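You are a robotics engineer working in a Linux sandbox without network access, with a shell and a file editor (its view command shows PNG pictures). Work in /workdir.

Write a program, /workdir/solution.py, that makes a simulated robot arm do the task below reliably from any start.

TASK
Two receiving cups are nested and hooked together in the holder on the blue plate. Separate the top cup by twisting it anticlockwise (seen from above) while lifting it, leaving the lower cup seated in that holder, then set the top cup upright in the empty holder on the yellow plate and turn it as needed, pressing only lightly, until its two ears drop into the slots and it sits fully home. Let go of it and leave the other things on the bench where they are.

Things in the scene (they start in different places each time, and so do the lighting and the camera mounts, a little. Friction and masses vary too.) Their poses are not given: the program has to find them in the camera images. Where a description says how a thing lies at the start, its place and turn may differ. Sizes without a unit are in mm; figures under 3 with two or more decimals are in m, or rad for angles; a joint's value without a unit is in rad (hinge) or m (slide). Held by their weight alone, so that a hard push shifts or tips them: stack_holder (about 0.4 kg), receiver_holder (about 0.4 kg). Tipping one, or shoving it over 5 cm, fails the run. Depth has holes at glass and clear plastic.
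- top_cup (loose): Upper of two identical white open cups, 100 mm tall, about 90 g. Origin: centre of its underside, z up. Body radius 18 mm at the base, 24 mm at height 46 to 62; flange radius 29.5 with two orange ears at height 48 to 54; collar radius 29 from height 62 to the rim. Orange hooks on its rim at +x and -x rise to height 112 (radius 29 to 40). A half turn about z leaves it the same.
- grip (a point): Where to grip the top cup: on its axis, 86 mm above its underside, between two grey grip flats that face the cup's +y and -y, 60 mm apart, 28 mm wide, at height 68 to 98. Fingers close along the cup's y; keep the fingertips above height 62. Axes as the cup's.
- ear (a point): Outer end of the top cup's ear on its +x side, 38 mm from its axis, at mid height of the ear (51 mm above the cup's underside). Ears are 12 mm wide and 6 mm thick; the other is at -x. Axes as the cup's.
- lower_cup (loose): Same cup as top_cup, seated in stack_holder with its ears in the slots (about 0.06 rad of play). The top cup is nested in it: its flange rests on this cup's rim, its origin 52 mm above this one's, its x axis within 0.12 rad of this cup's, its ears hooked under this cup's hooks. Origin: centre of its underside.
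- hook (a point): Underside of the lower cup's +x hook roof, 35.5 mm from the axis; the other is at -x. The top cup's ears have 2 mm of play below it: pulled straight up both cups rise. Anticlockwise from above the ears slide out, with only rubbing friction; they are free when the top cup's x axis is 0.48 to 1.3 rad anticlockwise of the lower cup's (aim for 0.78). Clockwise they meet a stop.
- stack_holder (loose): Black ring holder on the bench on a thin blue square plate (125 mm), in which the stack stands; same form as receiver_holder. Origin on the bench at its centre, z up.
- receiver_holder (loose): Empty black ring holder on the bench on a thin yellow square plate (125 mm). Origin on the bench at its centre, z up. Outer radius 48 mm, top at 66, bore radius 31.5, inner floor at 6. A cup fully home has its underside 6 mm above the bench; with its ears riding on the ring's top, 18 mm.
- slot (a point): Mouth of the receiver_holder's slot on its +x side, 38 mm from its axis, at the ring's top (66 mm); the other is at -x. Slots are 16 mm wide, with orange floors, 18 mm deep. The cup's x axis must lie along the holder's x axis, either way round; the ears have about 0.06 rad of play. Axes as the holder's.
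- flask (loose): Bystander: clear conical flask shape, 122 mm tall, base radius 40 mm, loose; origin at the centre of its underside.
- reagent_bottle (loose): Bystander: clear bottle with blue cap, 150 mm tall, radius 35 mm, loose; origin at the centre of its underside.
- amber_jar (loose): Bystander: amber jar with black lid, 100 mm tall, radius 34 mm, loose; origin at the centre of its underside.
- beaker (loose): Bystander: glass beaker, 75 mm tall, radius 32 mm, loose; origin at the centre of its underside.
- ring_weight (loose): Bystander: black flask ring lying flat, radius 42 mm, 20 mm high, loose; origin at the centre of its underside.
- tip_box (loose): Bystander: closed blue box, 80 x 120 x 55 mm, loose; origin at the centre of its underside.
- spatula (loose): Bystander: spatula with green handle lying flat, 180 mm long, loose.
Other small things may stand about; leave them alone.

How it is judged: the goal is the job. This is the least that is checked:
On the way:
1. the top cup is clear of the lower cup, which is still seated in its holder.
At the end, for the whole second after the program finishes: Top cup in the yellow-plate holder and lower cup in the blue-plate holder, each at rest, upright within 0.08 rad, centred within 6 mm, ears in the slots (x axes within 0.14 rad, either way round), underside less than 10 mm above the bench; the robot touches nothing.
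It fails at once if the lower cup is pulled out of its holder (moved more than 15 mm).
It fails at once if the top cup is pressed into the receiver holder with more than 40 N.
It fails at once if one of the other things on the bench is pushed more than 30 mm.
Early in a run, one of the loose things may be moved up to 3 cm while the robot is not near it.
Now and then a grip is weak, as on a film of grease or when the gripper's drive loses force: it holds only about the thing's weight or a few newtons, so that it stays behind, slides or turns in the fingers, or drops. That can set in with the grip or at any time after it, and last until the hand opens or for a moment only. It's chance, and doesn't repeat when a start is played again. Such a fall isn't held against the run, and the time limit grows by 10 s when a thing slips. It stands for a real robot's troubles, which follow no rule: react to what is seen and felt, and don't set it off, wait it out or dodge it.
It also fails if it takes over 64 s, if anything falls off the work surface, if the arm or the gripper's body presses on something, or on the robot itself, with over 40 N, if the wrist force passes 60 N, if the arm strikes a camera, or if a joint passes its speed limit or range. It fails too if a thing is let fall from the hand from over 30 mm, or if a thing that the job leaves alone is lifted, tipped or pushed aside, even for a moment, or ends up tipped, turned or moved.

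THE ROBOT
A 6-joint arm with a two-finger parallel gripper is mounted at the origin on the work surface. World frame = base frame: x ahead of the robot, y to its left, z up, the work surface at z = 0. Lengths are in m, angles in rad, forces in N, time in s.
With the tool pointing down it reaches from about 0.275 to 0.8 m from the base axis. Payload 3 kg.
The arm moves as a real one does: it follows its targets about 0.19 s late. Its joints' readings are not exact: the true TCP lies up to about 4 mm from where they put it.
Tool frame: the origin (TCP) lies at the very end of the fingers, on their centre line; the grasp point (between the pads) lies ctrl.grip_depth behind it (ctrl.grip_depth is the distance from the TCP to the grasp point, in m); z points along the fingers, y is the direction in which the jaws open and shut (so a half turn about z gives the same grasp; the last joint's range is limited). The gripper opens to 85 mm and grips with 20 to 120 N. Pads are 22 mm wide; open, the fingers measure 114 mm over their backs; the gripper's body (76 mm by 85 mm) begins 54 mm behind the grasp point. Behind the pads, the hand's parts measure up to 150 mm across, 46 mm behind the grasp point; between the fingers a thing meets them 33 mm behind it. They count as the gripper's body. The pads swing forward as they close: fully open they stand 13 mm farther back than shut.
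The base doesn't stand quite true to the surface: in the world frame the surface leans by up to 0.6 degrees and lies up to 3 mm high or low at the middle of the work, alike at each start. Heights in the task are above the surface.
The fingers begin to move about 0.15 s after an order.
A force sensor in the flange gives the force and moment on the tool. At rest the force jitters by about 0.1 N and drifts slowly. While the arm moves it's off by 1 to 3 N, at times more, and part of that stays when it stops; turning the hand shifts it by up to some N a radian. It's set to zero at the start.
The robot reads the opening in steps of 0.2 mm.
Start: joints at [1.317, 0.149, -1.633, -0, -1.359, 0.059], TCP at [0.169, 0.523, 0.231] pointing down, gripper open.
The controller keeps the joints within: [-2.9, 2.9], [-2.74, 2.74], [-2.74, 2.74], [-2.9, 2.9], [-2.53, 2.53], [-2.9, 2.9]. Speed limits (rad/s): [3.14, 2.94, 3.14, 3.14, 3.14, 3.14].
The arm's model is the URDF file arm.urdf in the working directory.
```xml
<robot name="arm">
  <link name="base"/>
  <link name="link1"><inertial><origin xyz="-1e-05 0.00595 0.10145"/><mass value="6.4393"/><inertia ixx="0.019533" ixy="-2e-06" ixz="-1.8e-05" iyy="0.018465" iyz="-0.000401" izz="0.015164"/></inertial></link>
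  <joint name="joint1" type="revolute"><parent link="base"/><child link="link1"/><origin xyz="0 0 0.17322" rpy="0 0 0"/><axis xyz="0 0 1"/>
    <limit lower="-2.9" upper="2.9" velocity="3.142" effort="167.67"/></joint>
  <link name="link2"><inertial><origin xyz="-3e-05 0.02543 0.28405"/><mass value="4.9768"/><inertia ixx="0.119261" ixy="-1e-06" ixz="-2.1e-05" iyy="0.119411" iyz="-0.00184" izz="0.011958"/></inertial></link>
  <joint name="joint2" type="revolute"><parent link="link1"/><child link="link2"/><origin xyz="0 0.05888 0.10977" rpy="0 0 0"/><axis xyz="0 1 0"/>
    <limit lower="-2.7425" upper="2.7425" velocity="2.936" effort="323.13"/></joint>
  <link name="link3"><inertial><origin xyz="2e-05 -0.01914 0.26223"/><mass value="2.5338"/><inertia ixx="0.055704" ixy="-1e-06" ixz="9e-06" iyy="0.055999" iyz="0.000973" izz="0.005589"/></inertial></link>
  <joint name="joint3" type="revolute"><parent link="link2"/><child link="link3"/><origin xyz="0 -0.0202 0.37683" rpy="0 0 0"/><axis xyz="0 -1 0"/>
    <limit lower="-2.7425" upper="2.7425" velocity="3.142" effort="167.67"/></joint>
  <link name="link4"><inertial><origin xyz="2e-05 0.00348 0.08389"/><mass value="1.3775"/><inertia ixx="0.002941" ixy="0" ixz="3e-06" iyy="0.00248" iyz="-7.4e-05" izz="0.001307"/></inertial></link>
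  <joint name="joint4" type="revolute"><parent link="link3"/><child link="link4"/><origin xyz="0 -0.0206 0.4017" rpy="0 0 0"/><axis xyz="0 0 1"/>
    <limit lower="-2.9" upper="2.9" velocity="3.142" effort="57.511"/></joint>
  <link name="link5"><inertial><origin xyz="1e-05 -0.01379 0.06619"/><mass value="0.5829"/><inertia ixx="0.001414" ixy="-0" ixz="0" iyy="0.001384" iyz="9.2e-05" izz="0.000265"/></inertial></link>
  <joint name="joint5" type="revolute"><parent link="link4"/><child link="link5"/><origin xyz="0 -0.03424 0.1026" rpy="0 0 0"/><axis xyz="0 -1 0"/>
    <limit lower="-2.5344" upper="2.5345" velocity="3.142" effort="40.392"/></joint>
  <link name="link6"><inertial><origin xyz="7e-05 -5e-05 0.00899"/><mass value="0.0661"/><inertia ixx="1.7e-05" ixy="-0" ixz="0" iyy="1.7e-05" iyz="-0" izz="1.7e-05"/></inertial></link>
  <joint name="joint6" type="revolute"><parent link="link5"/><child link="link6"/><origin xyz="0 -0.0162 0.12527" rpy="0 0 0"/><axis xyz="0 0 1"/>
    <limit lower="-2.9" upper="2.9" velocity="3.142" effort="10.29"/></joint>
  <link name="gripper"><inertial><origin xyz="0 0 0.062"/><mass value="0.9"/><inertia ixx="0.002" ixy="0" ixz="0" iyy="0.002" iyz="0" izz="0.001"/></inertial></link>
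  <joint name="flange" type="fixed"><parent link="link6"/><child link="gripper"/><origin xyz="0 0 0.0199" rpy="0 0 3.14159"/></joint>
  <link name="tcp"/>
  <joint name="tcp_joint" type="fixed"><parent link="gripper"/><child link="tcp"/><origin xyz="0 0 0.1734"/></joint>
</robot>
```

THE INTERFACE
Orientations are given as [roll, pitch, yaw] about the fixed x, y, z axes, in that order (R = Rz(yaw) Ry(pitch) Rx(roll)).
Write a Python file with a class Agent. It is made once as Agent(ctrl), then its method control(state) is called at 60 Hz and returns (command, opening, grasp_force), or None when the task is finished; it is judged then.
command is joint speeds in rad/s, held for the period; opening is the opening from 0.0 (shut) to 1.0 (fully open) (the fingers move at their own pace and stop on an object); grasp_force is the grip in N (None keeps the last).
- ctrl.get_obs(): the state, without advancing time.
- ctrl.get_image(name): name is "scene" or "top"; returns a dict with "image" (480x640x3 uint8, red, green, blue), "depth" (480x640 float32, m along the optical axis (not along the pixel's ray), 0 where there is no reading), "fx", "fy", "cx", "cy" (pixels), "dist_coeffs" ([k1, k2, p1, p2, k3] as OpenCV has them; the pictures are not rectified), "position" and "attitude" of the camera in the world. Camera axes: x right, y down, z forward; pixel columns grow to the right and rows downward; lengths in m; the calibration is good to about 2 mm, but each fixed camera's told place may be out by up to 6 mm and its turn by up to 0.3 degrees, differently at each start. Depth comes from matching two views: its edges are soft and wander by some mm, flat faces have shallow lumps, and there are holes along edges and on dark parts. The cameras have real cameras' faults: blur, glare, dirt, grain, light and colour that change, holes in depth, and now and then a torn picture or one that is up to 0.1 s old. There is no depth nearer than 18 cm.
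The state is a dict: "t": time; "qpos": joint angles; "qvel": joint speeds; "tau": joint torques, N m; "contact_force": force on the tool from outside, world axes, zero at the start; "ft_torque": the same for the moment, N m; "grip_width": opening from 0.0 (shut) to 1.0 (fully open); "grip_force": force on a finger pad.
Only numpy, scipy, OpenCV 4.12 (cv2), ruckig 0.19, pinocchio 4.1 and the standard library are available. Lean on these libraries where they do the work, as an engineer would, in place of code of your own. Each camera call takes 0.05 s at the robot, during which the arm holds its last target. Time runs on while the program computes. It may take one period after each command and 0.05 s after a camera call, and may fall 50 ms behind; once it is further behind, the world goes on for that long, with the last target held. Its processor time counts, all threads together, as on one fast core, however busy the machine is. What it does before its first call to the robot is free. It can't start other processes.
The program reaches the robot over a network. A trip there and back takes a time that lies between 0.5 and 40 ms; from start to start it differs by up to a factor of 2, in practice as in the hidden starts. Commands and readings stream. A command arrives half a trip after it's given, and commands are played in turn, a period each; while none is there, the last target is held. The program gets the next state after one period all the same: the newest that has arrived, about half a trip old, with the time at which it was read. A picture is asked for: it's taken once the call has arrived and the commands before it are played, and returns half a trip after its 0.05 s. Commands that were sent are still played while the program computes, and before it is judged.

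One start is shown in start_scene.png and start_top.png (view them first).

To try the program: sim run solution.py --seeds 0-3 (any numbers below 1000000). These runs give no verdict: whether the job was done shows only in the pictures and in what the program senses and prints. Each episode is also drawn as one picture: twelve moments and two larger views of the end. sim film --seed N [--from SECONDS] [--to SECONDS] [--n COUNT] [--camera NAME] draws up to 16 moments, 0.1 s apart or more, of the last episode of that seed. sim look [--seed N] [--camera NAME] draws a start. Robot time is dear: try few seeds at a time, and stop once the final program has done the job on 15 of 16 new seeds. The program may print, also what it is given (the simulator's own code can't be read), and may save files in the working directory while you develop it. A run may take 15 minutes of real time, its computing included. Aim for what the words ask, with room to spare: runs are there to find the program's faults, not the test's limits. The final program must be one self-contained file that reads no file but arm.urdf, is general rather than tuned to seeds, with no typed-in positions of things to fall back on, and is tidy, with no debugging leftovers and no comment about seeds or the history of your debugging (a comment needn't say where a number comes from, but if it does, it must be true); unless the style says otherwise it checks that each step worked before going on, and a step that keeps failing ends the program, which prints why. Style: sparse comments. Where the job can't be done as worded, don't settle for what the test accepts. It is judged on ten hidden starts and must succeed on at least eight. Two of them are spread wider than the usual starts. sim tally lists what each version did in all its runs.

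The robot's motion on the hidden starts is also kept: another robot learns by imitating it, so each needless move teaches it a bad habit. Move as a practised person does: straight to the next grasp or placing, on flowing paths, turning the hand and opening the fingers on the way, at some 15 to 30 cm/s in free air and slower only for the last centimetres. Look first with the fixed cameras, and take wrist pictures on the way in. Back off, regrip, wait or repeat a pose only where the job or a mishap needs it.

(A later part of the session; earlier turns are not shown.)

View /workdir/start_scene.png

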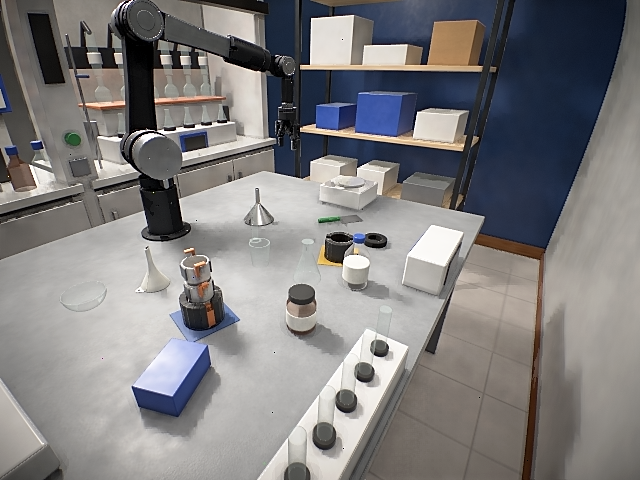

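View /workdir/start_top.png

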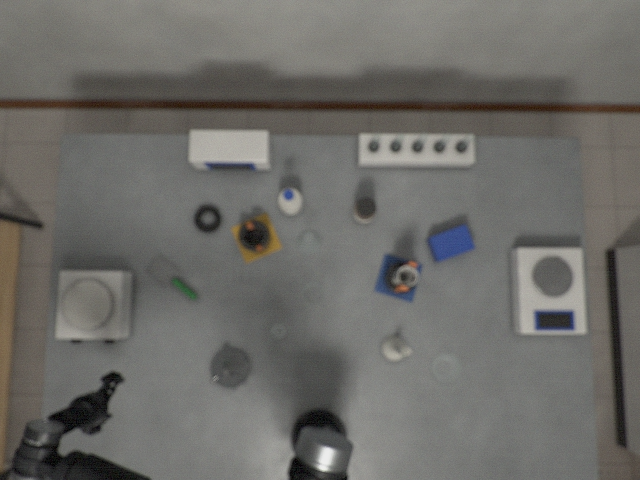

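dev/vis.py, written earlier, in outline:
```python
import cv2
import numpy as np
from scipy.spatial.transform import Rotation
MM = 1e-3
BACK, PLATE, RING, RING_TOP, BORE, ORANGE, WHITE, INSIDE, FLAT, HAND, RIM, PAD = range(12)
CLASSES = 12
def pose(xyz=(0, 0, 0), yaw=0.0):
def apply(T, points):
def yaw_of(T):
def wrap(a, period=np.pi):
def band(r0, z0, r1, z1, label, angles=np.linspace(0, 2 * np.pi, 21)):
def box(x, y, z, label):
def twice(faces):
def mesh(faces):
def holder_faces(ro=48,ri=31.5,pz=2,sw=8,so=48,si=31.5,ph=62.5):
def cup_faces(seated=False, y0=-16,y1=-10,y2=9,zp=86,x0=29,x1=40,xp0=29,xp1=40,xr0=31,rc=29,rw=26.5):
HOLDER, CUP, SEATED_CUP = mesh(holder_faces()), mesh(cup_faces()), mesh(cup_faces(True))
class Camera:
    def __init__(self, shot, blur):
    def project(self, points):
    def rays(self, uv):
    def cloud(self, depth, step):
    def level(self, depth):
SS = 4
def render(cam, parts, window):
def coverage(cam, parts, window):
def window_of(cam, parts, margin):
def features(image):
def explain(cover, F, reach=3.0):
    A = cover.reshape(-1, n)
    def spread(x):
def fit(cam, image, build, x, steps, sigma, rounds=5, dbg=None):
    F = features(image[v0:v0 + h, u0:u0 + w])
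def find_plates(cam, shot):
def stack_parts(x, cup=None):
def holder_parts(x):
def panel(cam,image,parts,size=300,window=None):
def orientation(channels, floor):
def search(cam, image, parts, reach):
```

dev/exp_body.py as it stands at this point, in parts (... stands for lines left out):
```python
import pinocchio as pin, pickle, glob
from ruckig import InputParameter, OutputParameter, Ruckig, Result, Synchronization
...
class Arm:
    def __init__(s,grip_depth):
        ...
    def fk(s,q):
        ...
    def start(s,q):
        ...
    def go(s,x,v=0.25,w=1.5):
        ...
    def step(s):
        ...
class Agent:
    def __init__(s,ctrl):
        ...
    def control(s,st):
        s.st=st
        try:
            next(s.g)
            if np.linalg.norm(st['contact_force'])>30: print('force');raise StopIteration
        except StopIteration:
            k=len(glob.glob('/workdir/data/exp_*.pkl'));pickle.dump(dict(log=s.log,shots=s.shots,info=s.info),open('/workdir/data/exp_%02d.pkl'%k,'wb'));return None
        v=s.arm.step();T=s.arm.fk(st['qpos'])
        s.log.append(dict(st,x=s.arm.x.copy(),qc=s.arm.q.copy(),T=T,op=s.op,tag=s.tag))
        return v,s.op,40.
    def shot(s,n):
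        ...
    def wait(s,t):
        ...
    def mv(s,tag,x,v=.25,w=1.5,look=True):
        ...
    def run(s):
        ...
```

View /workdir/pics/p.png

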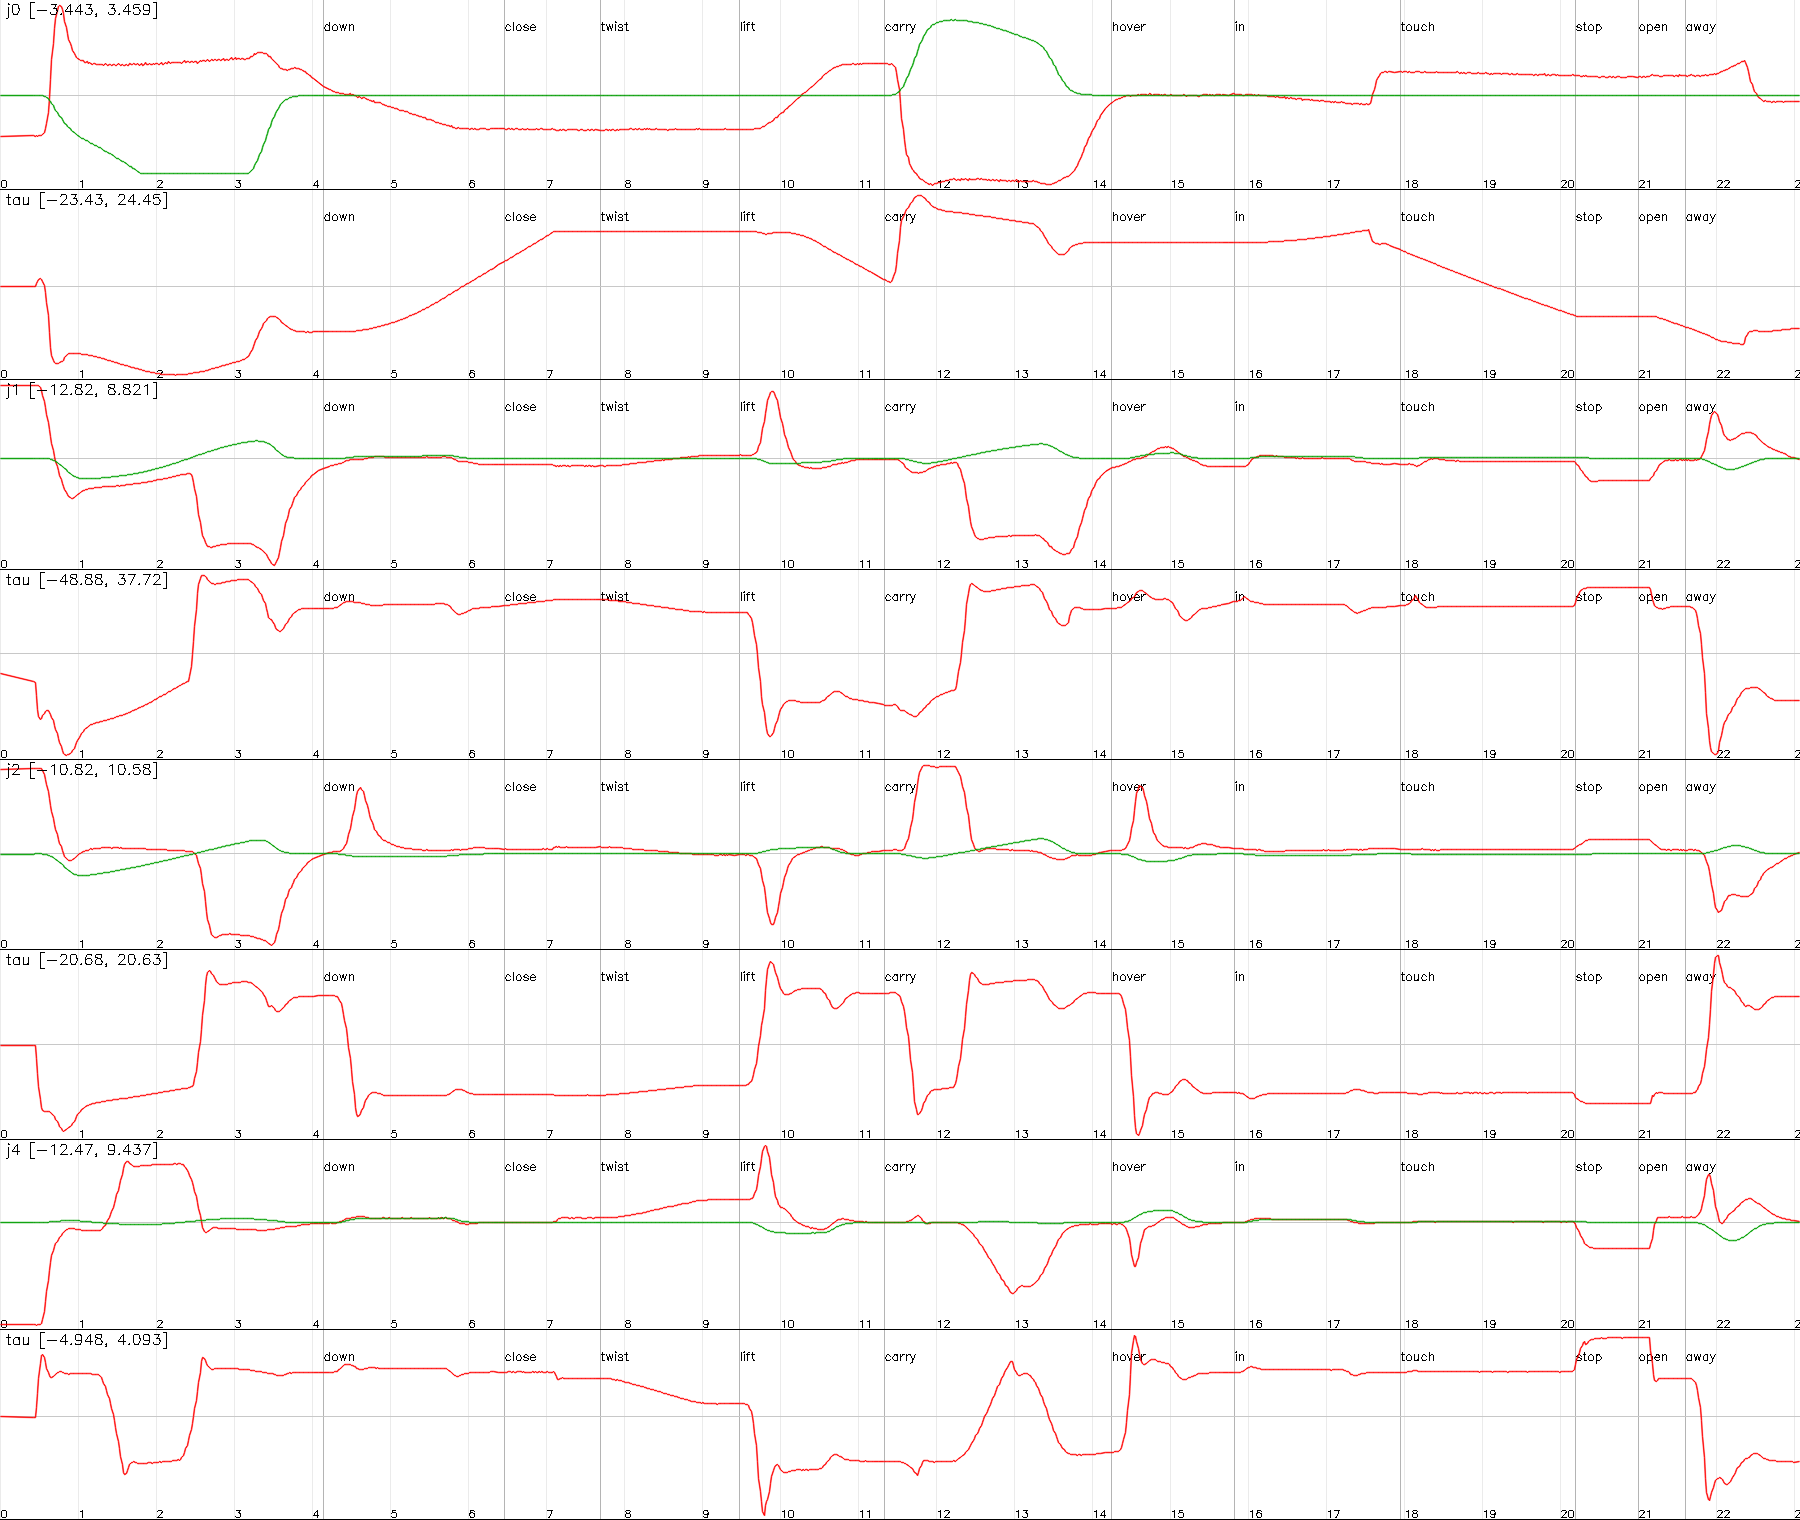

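```bash
cd /workdir; cat > dev/shape.py <<'E'
import sys,pickle,time;sys.path.insert(0,'dev')
import vis
from vis import *
from multiprocessing import Pool
np.set_printoptions(precision=2,suppress=True,linewidth=200)
S=[pickle.load(open('data/snap_%02d.pkl'%k,'rb')) for k in range(16)];RES=pickle.load(open('data/res.pkl','rb'))
def holder_faces(p):
    arc = np.linspace(p['a0'], np.pi - p['a0'], 12);ro,ri,pz,sw=p['ro'],p['ri'],p['pz'],p['sw']
    half = band(ro, 66, ri, 66, RING_TOP, arc)
    for lo, hi in ((pz, 24), (24, 48), (48, 66)):
        half += band(ro, lo, ro, hi, RING, arc) + band(ri, hi, ri, max(lo, 6), BORE, arc)
    for lo, hi in ((pz, 24), (24, 48)):
        half += box((p['si'], p['so']), (-sw, sw), (lo, hi), ORANGE)[:2]
    half += box((p['si'], p['so']), (-sw, sw), (47, 48), ORANGE)[5:]
    half += box((31, 47), (8, 9), (48, 66), RING)[2:3] + box((31, 47), (-9, -8), (48, 66), RING)[3:4]
    ph=p['ph']
    return twice(half) + band(ri, 6, 0, 6, BORE) + box((-ph, ph), (-ph, ph), (0, pz), PLATE)[5:]
def cup_faces(p):
    rc,rw=p['rc'],p['rw']
    f = band(24, 54, 24, 62, WHITE) + band(29.5, 48, 29.5, 54, WHITE) + band(29.5, 54, 24, 54, RIM)
    f += band(rc, 62, rc, 81, WHITE) + band(rc, 81, rc, 100, WHITE) + band(rc, 100, rw, 100, RIM)
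    f += band(rw, 100, rw, 81, INSIDE) + band(rw, 81, rw, 62, INSIDE) + band(rw, 62, 0, 50, INSIDE)
    half = box((29.5, 38), (-6, 6), (48, 54), ORANGE)
    half += box((p['xp0'], p['xp1']), (p['y0'], p['y1']), (p['zp'], 108), ORANGE) + box((p['xr0'], p['x1']), (p['yr0'], p['y2']), (108, p['zt']), ORANGE)
    half += box((28, p['xb']), (p['yb0'], p['yb1']), (p['zb0'], p['zb1']), ORANGE)
    for x in (-p['fw'], 0):
        for z in ((68,81),(81,98)):
            half += box((x, x + p['fw']), (26, 30), z, FLAT)[3:4]
    return f + twice(half)
P=dict(a0=.2,ro=48,ri=31.5,pz=2,sw=8,si=31.5,so=48,ph=62.5,rc=29,rw=26.5,xp0=31,xp1=40,y0=-16,y1=-10,zp=86,xr0=31,x1=40,yr0=-16,y2=9,zt=112,xb=34,yb0=-16,yb1=-10,zb0=86,zb1=98,fw=14,blur=.8)
D=[]
for k,s in enumerate(S):
    sc=Camera(s['fr'][1],.8);sc.level(s['fr'][1]['depth'])
    im=cv2.GaussianBlur(np.mean([s['fr'][j]['image'] for j in (1,3,5)],0).astype(np.float32),(0,0),.7)
    for o in (0,1):
        x=RES[k][o][1]
        if x[1]<0: D.append([sc,im,o,x.copy()])
def builder(p,o):
    H=mesh(holder_faces(p));C=mesh(cup_faces(p))
    if o: return lambda x:[(H,pose((x[0],x[1],0),x[2]))]
    return lambda x:[(H,pose((x[0],x[1],0),x[2])),(C,pose((x[0],x[1],.006),x[2])),(C,pose((x[0],x[1],.058),x[3]))]
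def cost(a):
    p,X=a;B=[builder(p,0),builder(p,1)];c=0
    for (sc,im,o,x0),x in zip(D,X):
        sc.blur=p['blur'];u,v,w,h=win=window_of(sc,(holder_parts if o else stack_parts)(x0),5)
        r=explain(coverage(sc,B[o](x),win),features(im[v:v+h,u:u+w]))[1];c+=np.log(60+(r**2).sum(2)).sum()
    return c
def refit(a):
    p,i,x=a;sc,im,o,_=D[i];n=len(x);sc.blur=p['blur']
    return fit(sc,im,builder(p,o),x,[.001,.001,.03,.05][:n],[.02,.02,.3,.1][:n],rounds=3)[0]
X=[d[3] for d in D]
with Pool(4) as pool:
    for it in range(6):
        X=pool.map(refit,[(P,i,x) for i,x in enumerate(X)])
        for k in P:
            h={'a0':.02,'blur':.05}.get(k,1.)*(1 if it<3 else .5);ds=np.array([-2,-1,0,1,2])*h
            c=pool.map(cost,[({**P,k:P[k]+d},X) for d in ds]);P[k]=round(float(P[k]+ds[np.argmin(c)]),3)
        print(min(c),P,flush=True)
ims=[panel(sc,im,builder(P,o)(x),300) for (sc,im,o,_),x in zip(D,X)][:12]
cv2.imwrite('pics/z.png',np.vstack([np.hstack(ims[i:i+2]) for i in range(0,12,2)]))
E
export OMP_NUM_THREADS=1 OPENBLAS_NUM_THREADS=1; time python3 dev/shape.py
```

View /workdir/pics/z.png

```text
465351.53 {'a0': 0.2, 'ro': 47.0, 'ri': 31.5, 'pz': 1.0, 'sw': 8.0, 'si': 31.5, 'so': 46.0, 'ph': 62.5, 'rc': 29.0, 'rw': 25.5, 'xp0': 32.0, 'xp1': 40.0, 'y0': -16.0, 'y1': -9.0, 'zp': 86.0, 'xr0': 31.0, 'x1': 40.0, 'yr0': -15.0, 'y2': 7.0, 'zt': 113.0, 'xb': 32.0, 'yb0': -16.0, 'yb1': -10.0, 'zb0': 86.0, 'zb1': 98.0, 'fw': 14.0, 'blur': 0.8}
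464961.75 {'a0': 0.2, 'ro': 47.0, 'ri': 31.5, 'pz': 1.0, 'sw': 8.0, 'si': 31.5, 'so': 46.0, 'ph': 62.5, 'rc': 28.0, 'rw': 24.5, 'xp0': 32.0, 'xp1': 40.0, 'y0': -16.0, 'y1': -9.0, 'zp': 86.0, 'xr0': 31.0, 'x1': 40.0, 'yr0': -13.0, 'y2': 6.0, 'zt': 113.0, 'xb': 30.0, 'yb0': -16.0, 'yb1': -10.0, 'zb0': 86.0, 'zb1': 97.0, 'fw': 14.0, 'blur': 0.85}
464987.12 {'a0': 0.2, 'ro': 47.0, 'ri': 31.5, 'pz': 1.0, 'sw': 8.0, 'si': 31.5, 'so': 46.0, 'ph': 62.5, 'rc': 28.0, 'rw': 24.5, 'xp0': 32.0, 'xp1': 40.0, 'y0': -16.0, 'y1': -9.0, 'zp': 86.0, 'xr0': 31.0, 'x1': 40.0, 'yr0': -13.0, 'y2': 6.0, 'zt': 113.0, 'xb': 30.0, 'yb0': -16.0, 'yb1': -9.0, 'zb0': 86.0, 'zb1': 97.0, 'fw': 14.0, 'blur': 0.85}
464948.34 {'a0': 0.19, 'ro': 47.0, 'ri': 31.5, 'pz': 1.0, 'sw': 8.0, 'si': 31.0, 'so': 46.0, 'ph': 62.5, 'rc': 28.0, 'rw': 24.5, 'xp0': 32.5, 'xp1': 40.0, 'y0': -16.0, 'y1': -8.5, 'zp': 85.5, 'xr0': 31.0, 'x1': 40.5, 'yr0': -14.0, 'y2': 5.5, 'zt': 113.0, 'xb': 30.0, 'yb0': -16.0, 'yb1': -8.0, 'zb0': 86.0, 'zb1': 97.0, 'fw': 14.0, 'blur': 0.825}
464909.8 {'a0': 0.2, 'ro': 47.0, 'ri': 31.5, 'pz': 1.0, 'sw': 8.0, 'si': 31.0, 'so': 46.0, 'ph': 62.5, 'rc': 28.0, 'rw': 24.5, 'xp0': 32.5, 'xp1': 39.5, 'y0': -16.0, 'y1': -8.0, 'zp': 85.5, 'xr0': 31.5, 'x1': 40.5, 'yr0': -14.0, 'y2': 5.5, 'zt': 113.0, 'xb': 30.0, 'yb0': -16.0, 'yb1': -8.5, 'zb0': 86.0, 'zb1': 97.0, 'fw': 14.0, 'blur': 0.825}
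464888.72 {'a0': 0.19, 'ro': 47.0, 'ri': 31.5, 'pz': 1.0, 'sw': 8.0, 'si': 30.5, 'so': 46.0, 'ph': 62.5, 'rc': 28.0, 'rw': 24.5, 'xp0': 32.5, 'xp1': 39.5, 'y0': -16.0, 'y1': -8.0, 'zp': 85.5, 'xr0': 31.0, 'x1': 40.5, 'yr0': -13.5, 'y2': 5.5, 'zt': 113.0, 'xb': 30.0, 'yb0': -16.0, 'yb1': -8.5, 'zb0': 86.0, 'zb1': 97.0, 'fw': 14.0, 'blur': 0.825}

real	0m49.908s
user	2m3.542s
sys	0m0.952s
```

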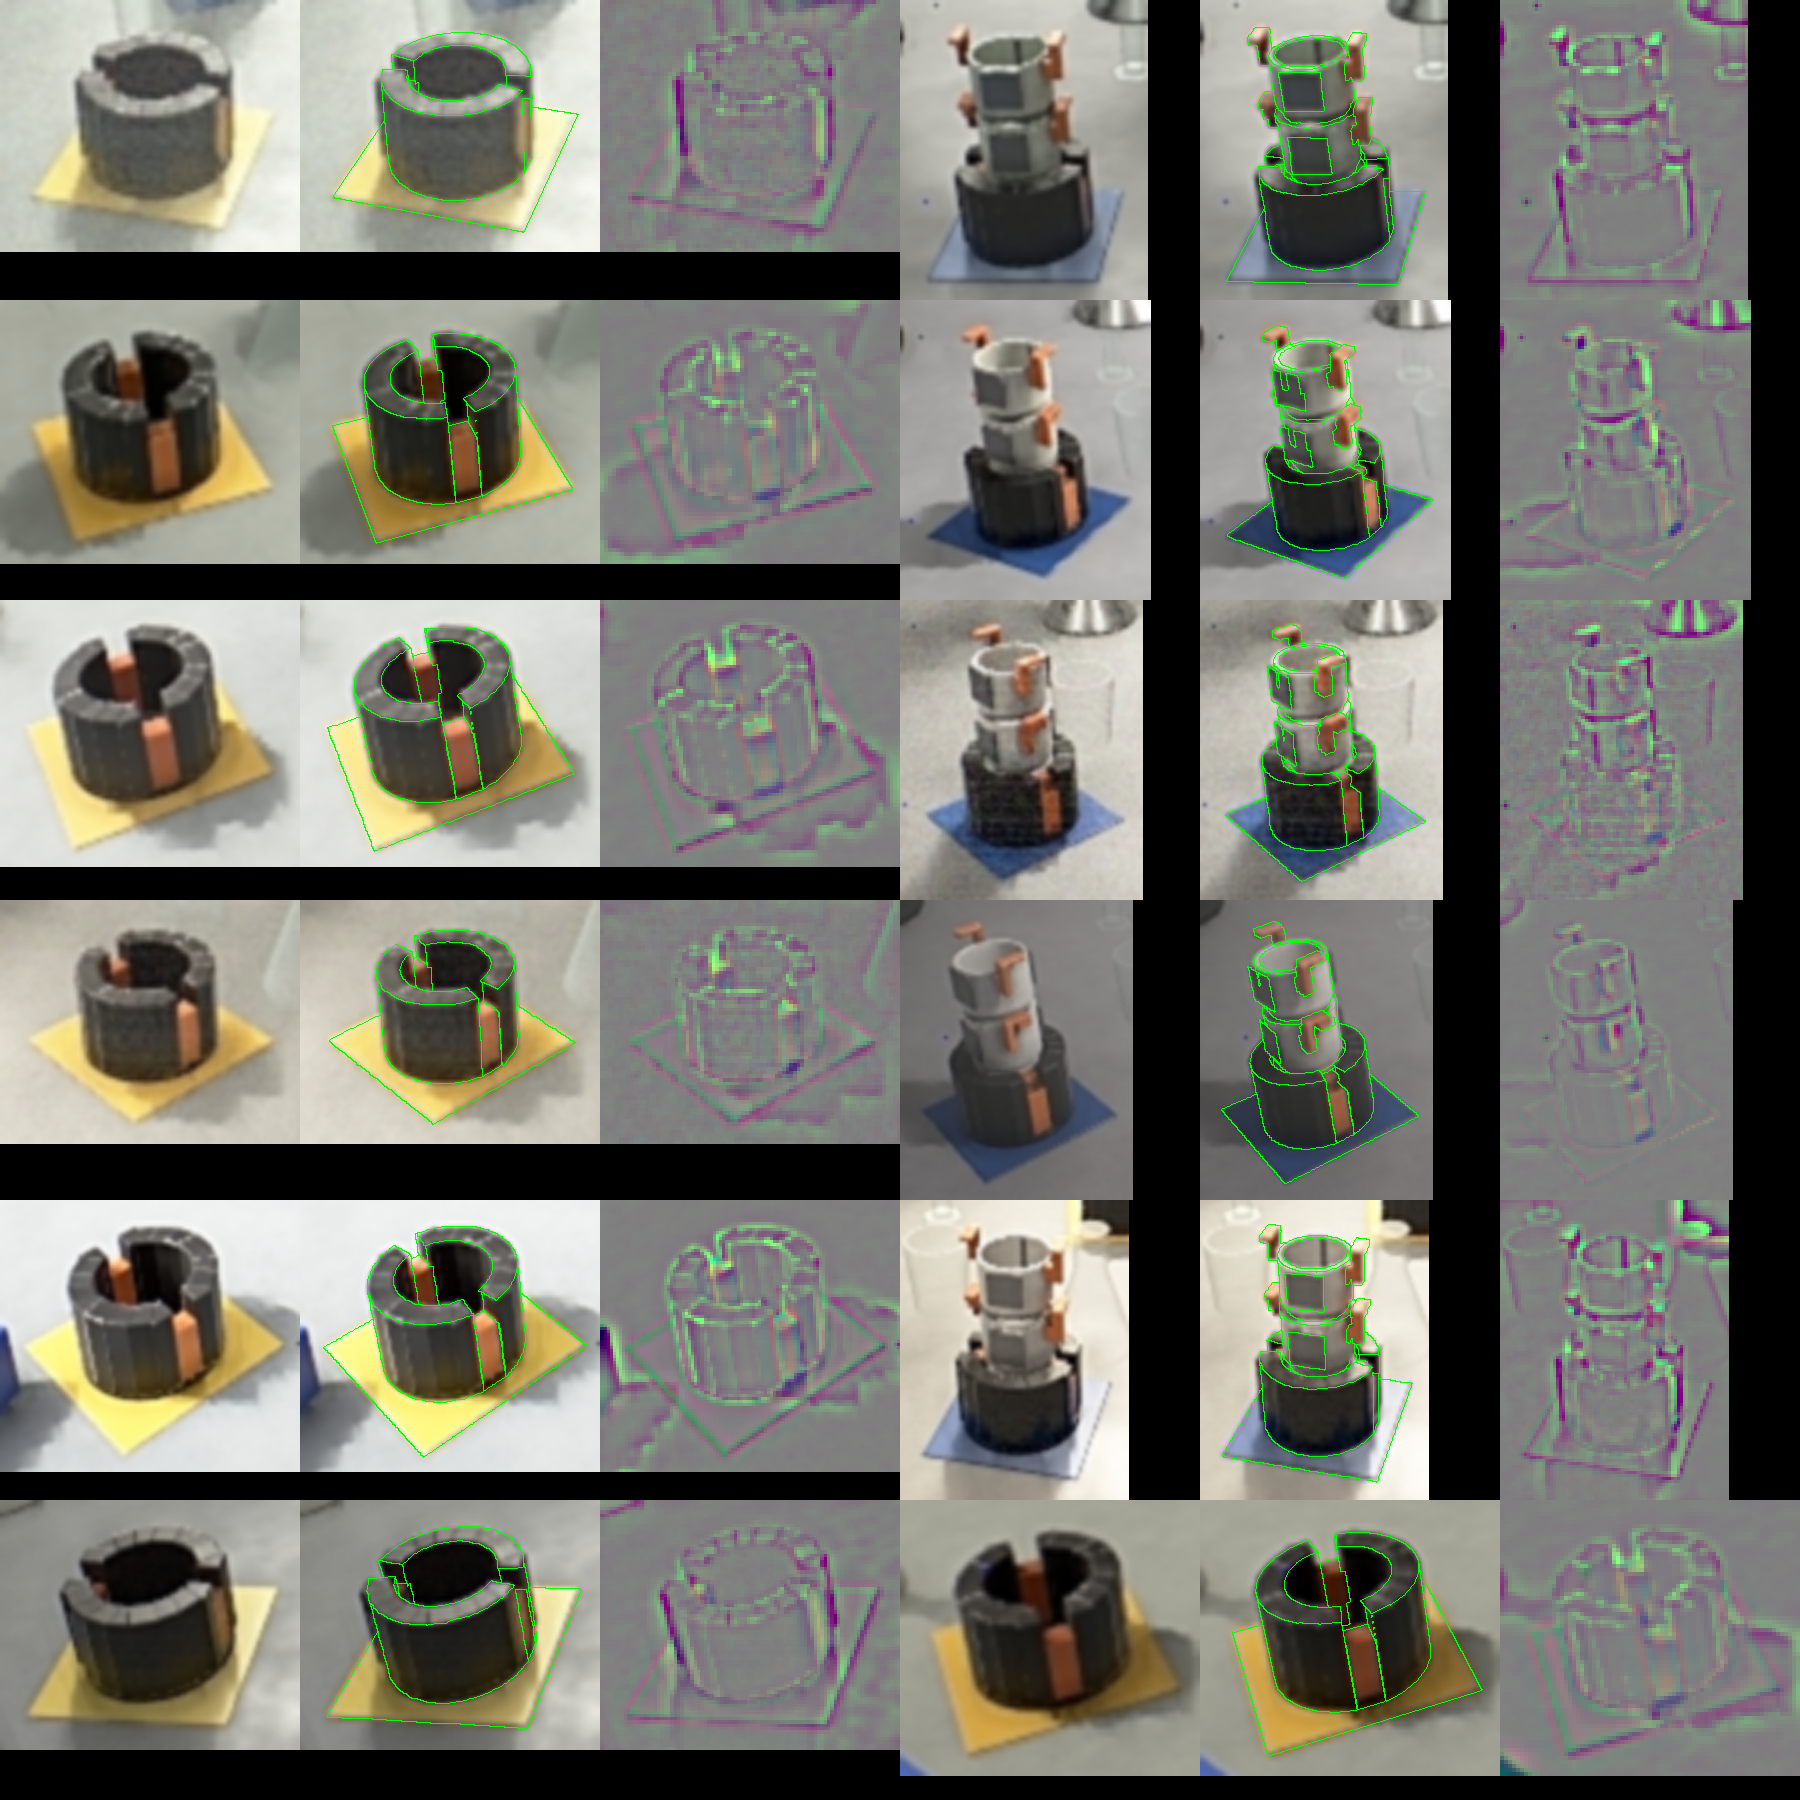

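```bash
cd /workdir; python3 - <<'E'
s=open('dev/shape.py').read()
a=s.index("def holder_faces");b=s.index("def cup_faces")
s=s[:a]+'''def holder_faces(p):
    arc = np.linspace(p['a0'], np.pi - p['a0'], 11);ro,ri,pz,sw=p['ro'],p['ri'],p['pz'],p['sw']
    half = band(ro, 66, ri, 66, RING_TOP, arc)
    for lo, hi in ((6, 27), (27, 48), (48, 66)):
        half += band(ro, lo, ro, hi, RING, arc) + band(ri, hi, ri, lo, BORE, arc)
        for y in ((p['e0'], p['e1']), (-p['e1'], -p['e0'])):
            f=box((p['ei'], p['eo']), y, (lo, hi), RING)
            half += [(f[0][0],BORE)]+f[1:4]
            if hi==66: half+=[(f[5][0],RING_TOP)]
    for lo, hi in ((6, 27), (27, 48)):
        half += box((p['si'], p['so']), (-sw, sw), (lo, hi), ORANGE)[:2]
    half += box((p['si'], p['so']), (-sw, sw), (47, 48), PAD)[5:]
    ph=p['ph']
    return twice(half) + band(ri, 6, 0, 6, BORE) +band(p['rb'], pz, p['rb'], 6, RING) + box((-ph, ph), (-ph, ph), (0, pz), PLATE)[5:]
'''+s[b:]
s=s.replace("    half += box((28, p['xb']), (p['yb0'], p['yb1']), (p['zb0'], p['zb1']), ORANGE)\n","    half[-1]=(half[-1][0],PAD)\n    half += box((28, p['xb']), (p['y0'], p['y1']), (p['zp'], p['zb1']), ORANGE)\n")
a=s.index("P=dict(");b=s.index("D=[]")
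s=s[:a]+"P=dict(a0=.3,ro=47,ri=31.5,pz=1,sw=8,si=31,so=46,ph=62.5,rb=47,e0=8,e1=16,ei=30,eo=48,rc=28.5,rw=25,xp0=32,xp1=40,y0=-16,y1=-8,zp=86,xr0=31,x1=40,yr0=-14,y2=6,zt=112,xb=31,zb1=98,fw=14,blur=.8)\n"+s[b:]
open('dev/shape.py','w').write(s)
E
cat > dev/shape2.py <<'E'
import sys,pickle,time,glob;sys.path.insert(0,'dev')
from vis import *
from multiprocessing import Pool
np.set_printoptions(precision=2,suppress=True,linewidth=200)
def bar(a, b, wide, thick, label=HAND):
    (y0, z0), (y1, z1) = a, b
    c, s = np.array([y1 - y0, z1 - z0]) / np.hypot(y1 - y0, z1 - z0)
    R = np.array([[1, 0, 0], [0, c, -s], [0, s, c]])
    return [(q @ R.T + (0, y0, z0), label) for q, _ in box((-wide / 2, wide / 2), (0, np.hypot(y1 - y0, z1 - z0)), (-thick / 2, thick / 2), label)]
def hand(p,width):
    y=width*42.5+7.7;z=83-np.sqrt(57.5**2-(y-13.2)**2)
    dy,dz=y-50.2,z-39
    elbow=(p['ey']+dy,p['ez']+dz);knee=(p['ky']+dy*p['kk'],p['kz']+dy*p['kq'])
    f=bar((13.2,83),(y,z),p['w1'],p['t1'])+bar((30.6,89),knee,p['w2'],p['t2'])
    f+=bar((knee[0],knee[1]+p['ke']),(elbow[0],elbow[1]-p['ee']),p['w3'],p['t3'])+bar(elbow,(y,z),p['w4'],p['t4'])
    f+=box((-p['pw'],p['pw']),(y-7.7,y+p['pt']),(z-p['pl'],z-7),HAND)+box((-p['qw'],p['qw']),(y-4,y+p['qt']),(z-p['ql'],z+3),HAND)
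    body=band(p['r'],p['z0'],p['r'],p['z1'],HAND)+band(p['r'],p['z1'],p['r2'],p['z1'],RING_TOP)+band(p['r2'],p['z1'],p['r2'],175,BORE)
    body+=box((-p['bx'],p['bx']),(-p['by'],p['by']),(p['bz'],p['z0']+5),HAND)
    return mesh(twice(f)+body)
P=dict(ey=68,ez=45,ky=62,kz=92,kk=.3,kq=.7,w1=36,t1=10,w2=16,t2=11,ke=5,ee=5,w3=26,t3=12,w4=15,t4=12,pw=11,pt=0,pl=44.5,qw=7,qt=6,ql=30,r=37,z0=112,z1=152,r2=23,bx=18,by=36,bz=72)
D=[]
for fn in sorted(glob.glob('data/exp_*.pkl')):
    E=pickle.load(open(fn,'rb'));sc=Camera(E['shots'][1],.8);sc.level(E['shots'][1]['depth'])
    for s in E['shots']:
        if s['name']=='scene' and s['tag'] in ('above','away','lift','hover','twist','close'):
            T=s['T'] if 'exp_03' in fn else s['T']
            D.append([sc,cv2.GaussianBlur(s['image'].astype(np.float32),(0,0),.7),T,s['w']])
def builder(p,T,w):
    H=hand(p,min(w,1))
    return lambda x:[(H,pose(x[:3])@T)]+([(CUP,pose(x[:3])@T@pose((x[3],0,x[4]-.086)))] if w<.8 else [])
def cost(a):
    p,X=a;c=0
    for (sc,im,T,wd),x in zip(D,X):
        u,v,w,h=win=window_of(sc,builder(P0,T,wd)(x),5)
        r=explain(coverage(sc,builder(p,T,wd)(x),win),features(im[v:v+h,u:u+w]))[1];c+=np.log(100+(r**2).sum(2)).sum()
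    return c
def refit(a):
    p,i,x=a;sc,im,T,w=D[i]
    return fit(sc,im,builder(p,T,w),x,[.001]*5,[.002]*5,rounds=5)[0]
P0=dict(P);X=[]
for sc,im,T,w in D:
    sh,q=search(sc,im,builder(P,T,w)(np.zeros(5)),6);d=(T[:3,3]-sc.p)@sc.R[:,2];X.append(np.r_[sc.R[:,:2]@(sh/sc.f*d),0,0])
with Pool(4) as pool:
    for it in range(6):
        X=pool.map(refit,[(P,i,x) for i,x in enumerate(X)])
        for k in P:
            h={'kk':.1,'kq':.1,'pl':0}.get(k,1.)*(1 if it<3 else .5);ds=np.array([-2,-1,0,1,2])*h
            c=pool.map(cost,[({**P,k:P[k]+d},X) for d in ds]);P[k]=round(float(P[k]+ds[np.argmin(c)]),3)
    print(min(c),P,flush=True)
print(np.array(X)*1e3)
ims=[panel(sc,im,builder(P,T,w)(x),300) for (sc,im,T,w),x in zip(D,X)][:12]
ims+=[ims[0]*0]*(len(ims)%2)
cv2.imwrite('pics/z2.png',np.vstack([np.hstack(ims[i:i+2]) for i in range(0,len(ims),2)]))
E
export OMP_NUM_THREADS=1 OPENBLAS_NUM_THREADS=1; python3 dev/shape.py | tail -1; python3 dev/shape2.py
```

View /workdir/pics/z2.png

```text
460997.38 {'a0': 0.41, 'ro': 47.0, 'ri': 31.5, 'pz': 1.0, 'sw': 8.0, 'si': 32.0, 'so': 44.5, 'ph': 62.5, 'rb': 47.5, 'e0': 9.0, 'e1': 21.0, 'ei': 29.0, 'eo': 45.0, 'rc': 28.5, 'rw': 25.0, 'xp0': 33.0, 'xp1': 39.0, 'y0': -16.0, 'y1': -8.0, 'zp': 85.5, 'xr0': 31.0, 'x1': 40.5, 'yr0': -15.0, 'y2': 6.5, 'zt': 112.0, 'xb': 29.5, 'zb1': 97.5, 'fw': 13.5, 'blur': 0.775}
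254198.61 {'ey': 68.5, 'ez': 44.0, 'ky': 61.0, 'kz': 88.5, 'kk': -0.2, 'kq': 0.75, 'w1': 27.0, 't1': 11.0, 'w2': 8.5, 't2': 8.5, 'ke': 5.5, 'ee': 4.5, 'w3': 23.0, 't3': 11.5, 'w4': 15.5, 't4': 10.5, 'pw': 10.0, 'pt': -1.5, 'pl': 44.5, 'qw': 7.0, 'qt': 5.0, 'ql': 38.0, 'r': 37.0, 'z0': 108.0, 'z1': 152.0, 'r2': 22.0, 'bx': 10.0, 'by': 36.0, 'bz': 74.5}
[[ 0.94 -4.38  2.44  0.    0.  ]
 [-1.39  8.92 -6.61  0.    0.  ]
 [-1.77 -2.24  1.74  0.    0.  ]
 [-1.62 -2.25  1.62  0.    0.  ]
 [-5.43  1.19  0.8   2.44 -4.3 ]
 [-6.72  2.3   0.06  3.58 -5.05]
 [-8.41  4.37  0.13  2.69 -4.64]
 [ 1.46 -6.8   3.92  1.78 -2.72]
 [-1.86 -1.71  1.05  0.    0.  ]]
```

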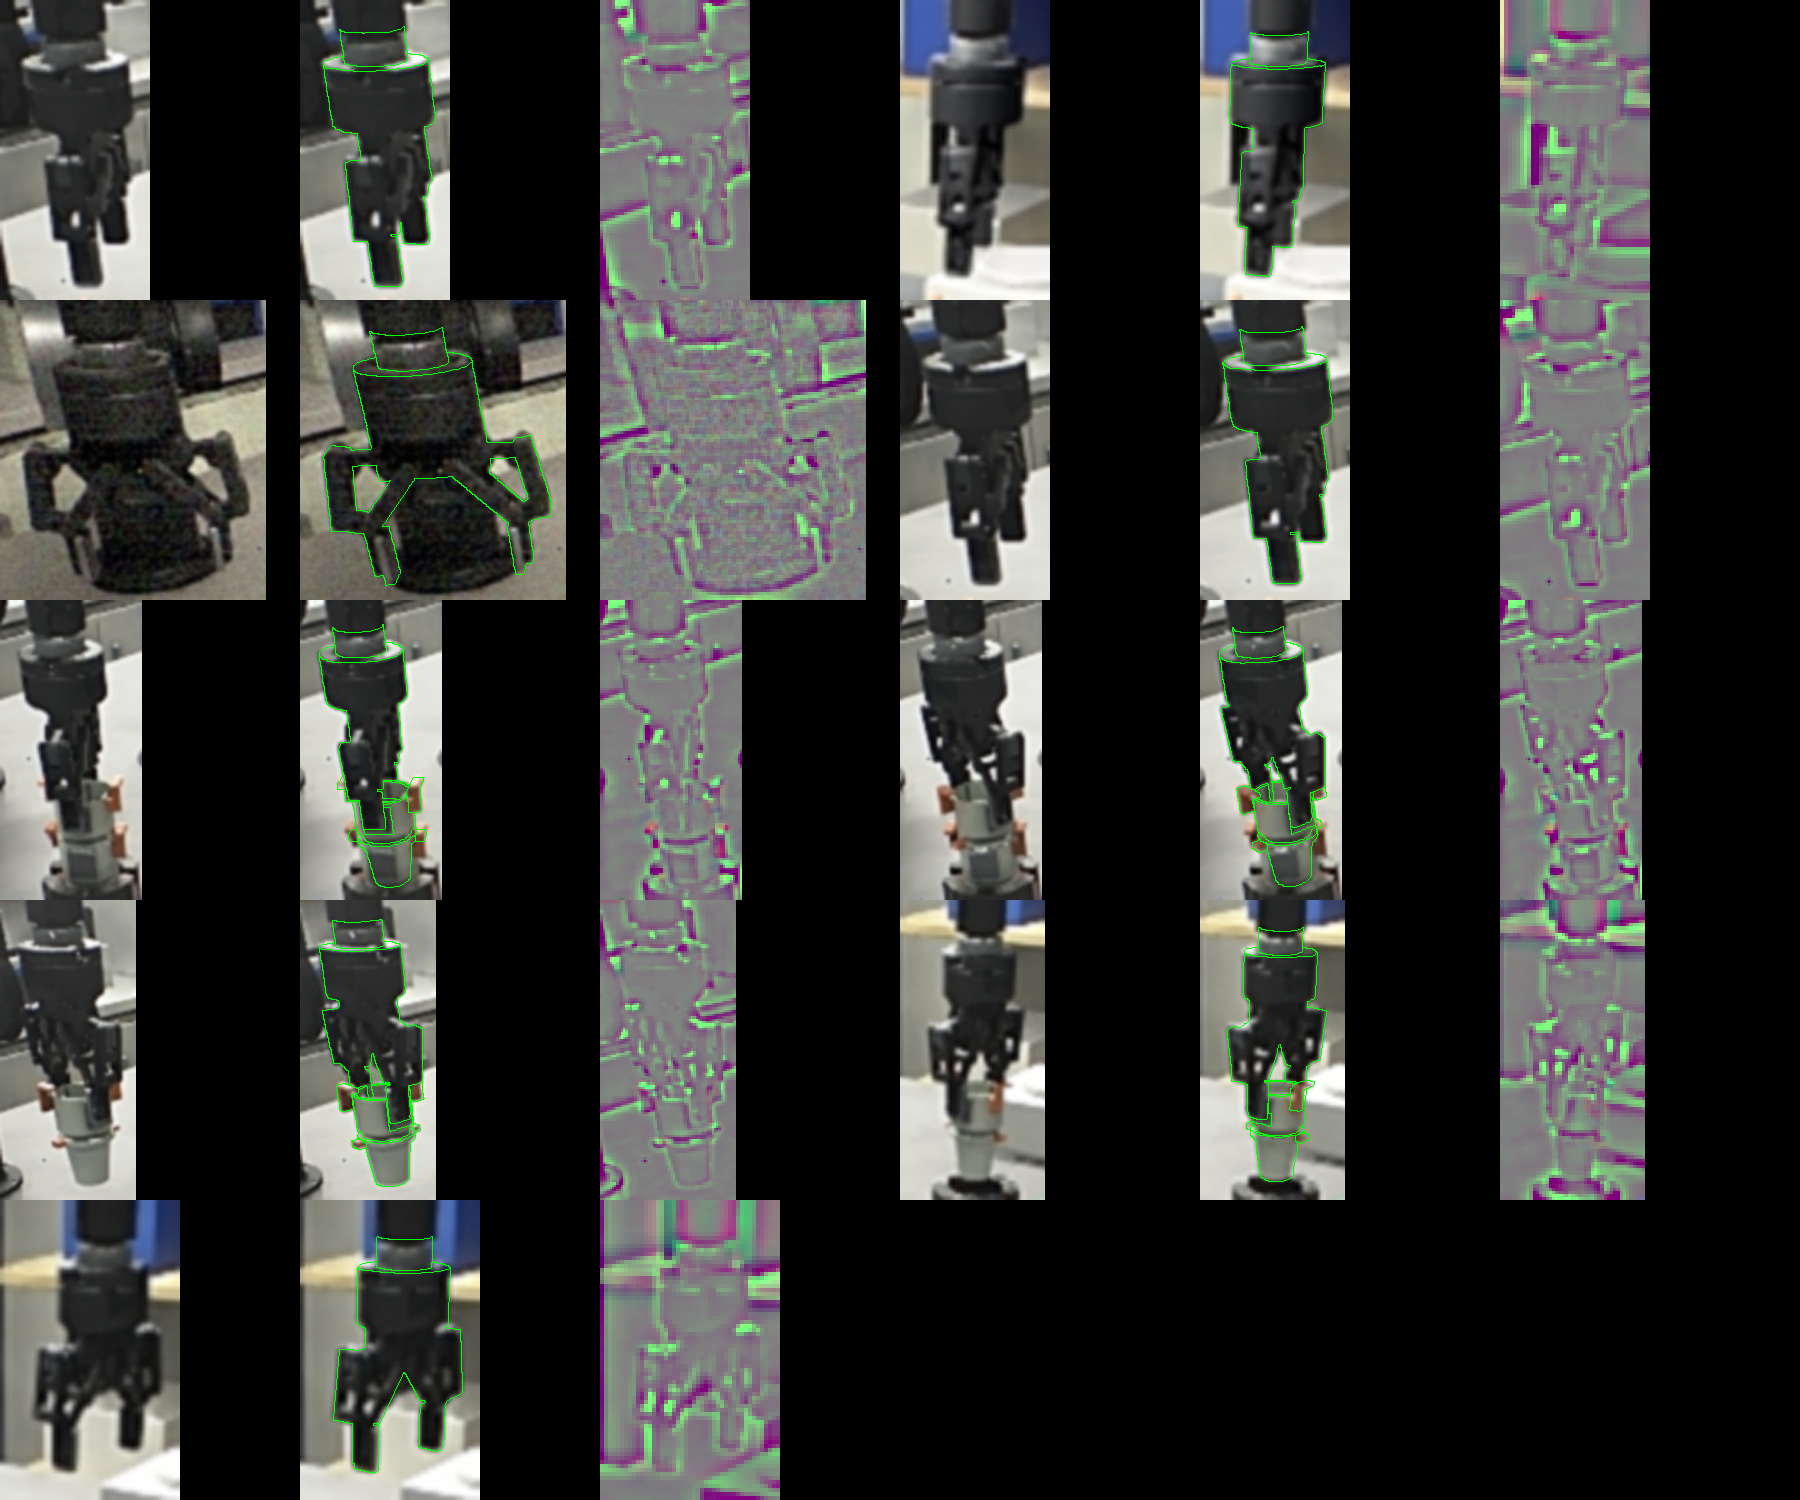

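```bash
cd /workdir; cat > dev/t2.py <<'E'
import sys,pickle;sys.path.insert(0,'dev')
from vis import *
D=pickle.load(open('data/exp_03.pkl','rb'));sc=Camera(D['shots'][1],.6);sc.level(D['shots'][1]['depth'])
for s in D['shots']:
    if s['name']=='scene': print(round(s['t'],1),s['tag'],search(sc,s['image'],holder_parts(D['info'][3][1]),20))
ims=[s['image'][150:480,100:500,::-1] for s in D['shots'] if s['name']=='top'][:9]
cv2.imwrite('pics/z.png',np.vstack([np.hstack(ims[i:i+3]) for i in (0,3,6)]))
E
python3 dev/t2.py; sim film --seed 1 --from 0 --to 4.5 --n 16 --camera top
```

View /workdir/pics/z.png

```text
0.0  (array([0, 0]), 0.9810564517974854)
4.0 above (array([4, 2]), 0.9555019736289978)
6.3 down (array([4, 2]), 0.9665914177894592)
7.6 close (array([4, 2]), 0.9636083841323853)
9.3 twist (array([4, 2]), 0.9590691328048706)
11.2 lift (array([4, 2]), 0.9671506881713867)
14.1 carry (array([4, 2]), 0.9587959051132202)
15.7 hover (array([4, 2]), 0.8710014820098877)
17.8 in (array([4, 2]), 0.7787665724754333)
20.9 stop (array([4, 2]), 0.724989116191864)
23.0 away (array([4, 2]), 0.7659517526626587)
picture: /workdir/pics/part_0_1.png
```

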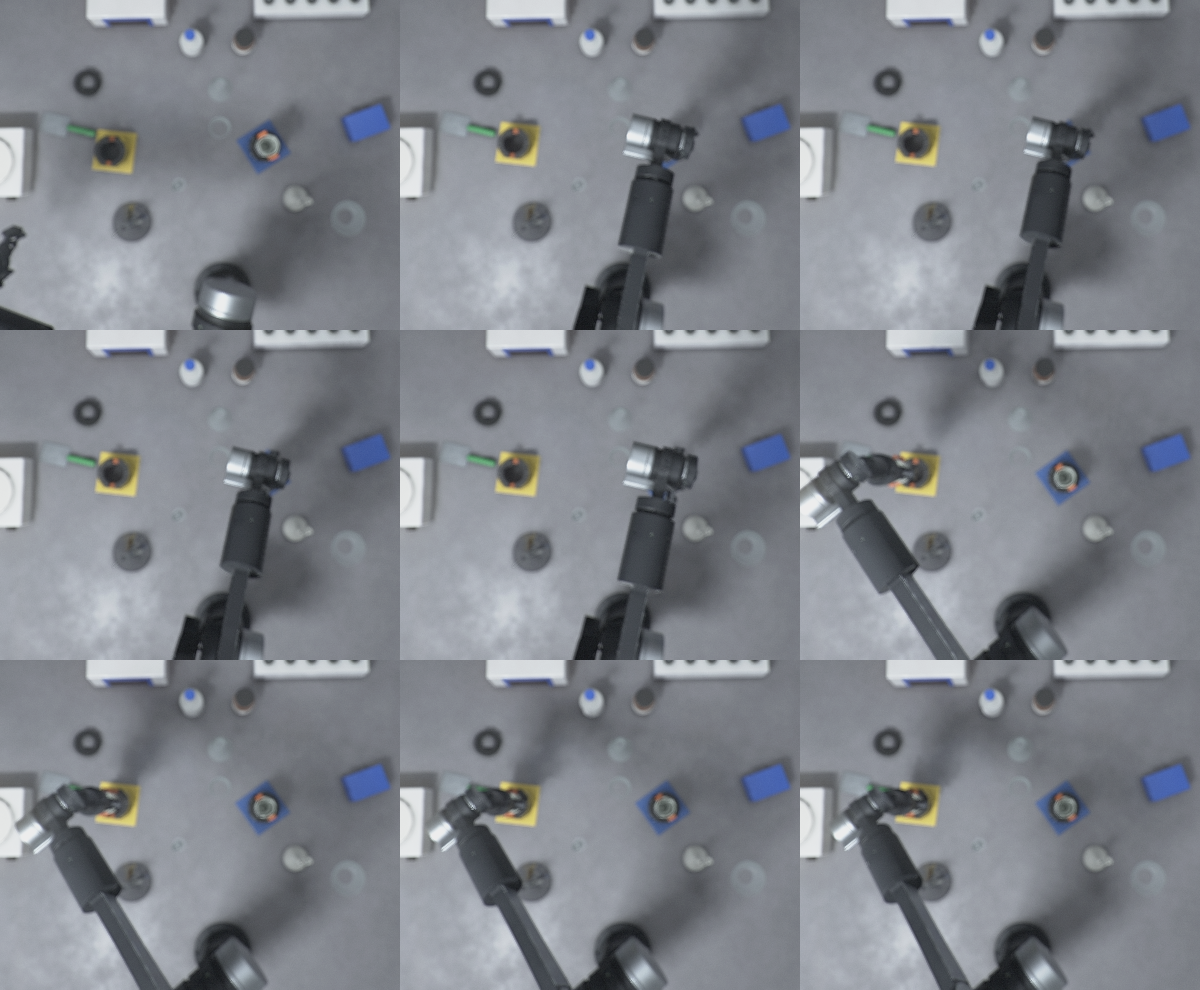

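View /workdir/pics/part_0_1.png

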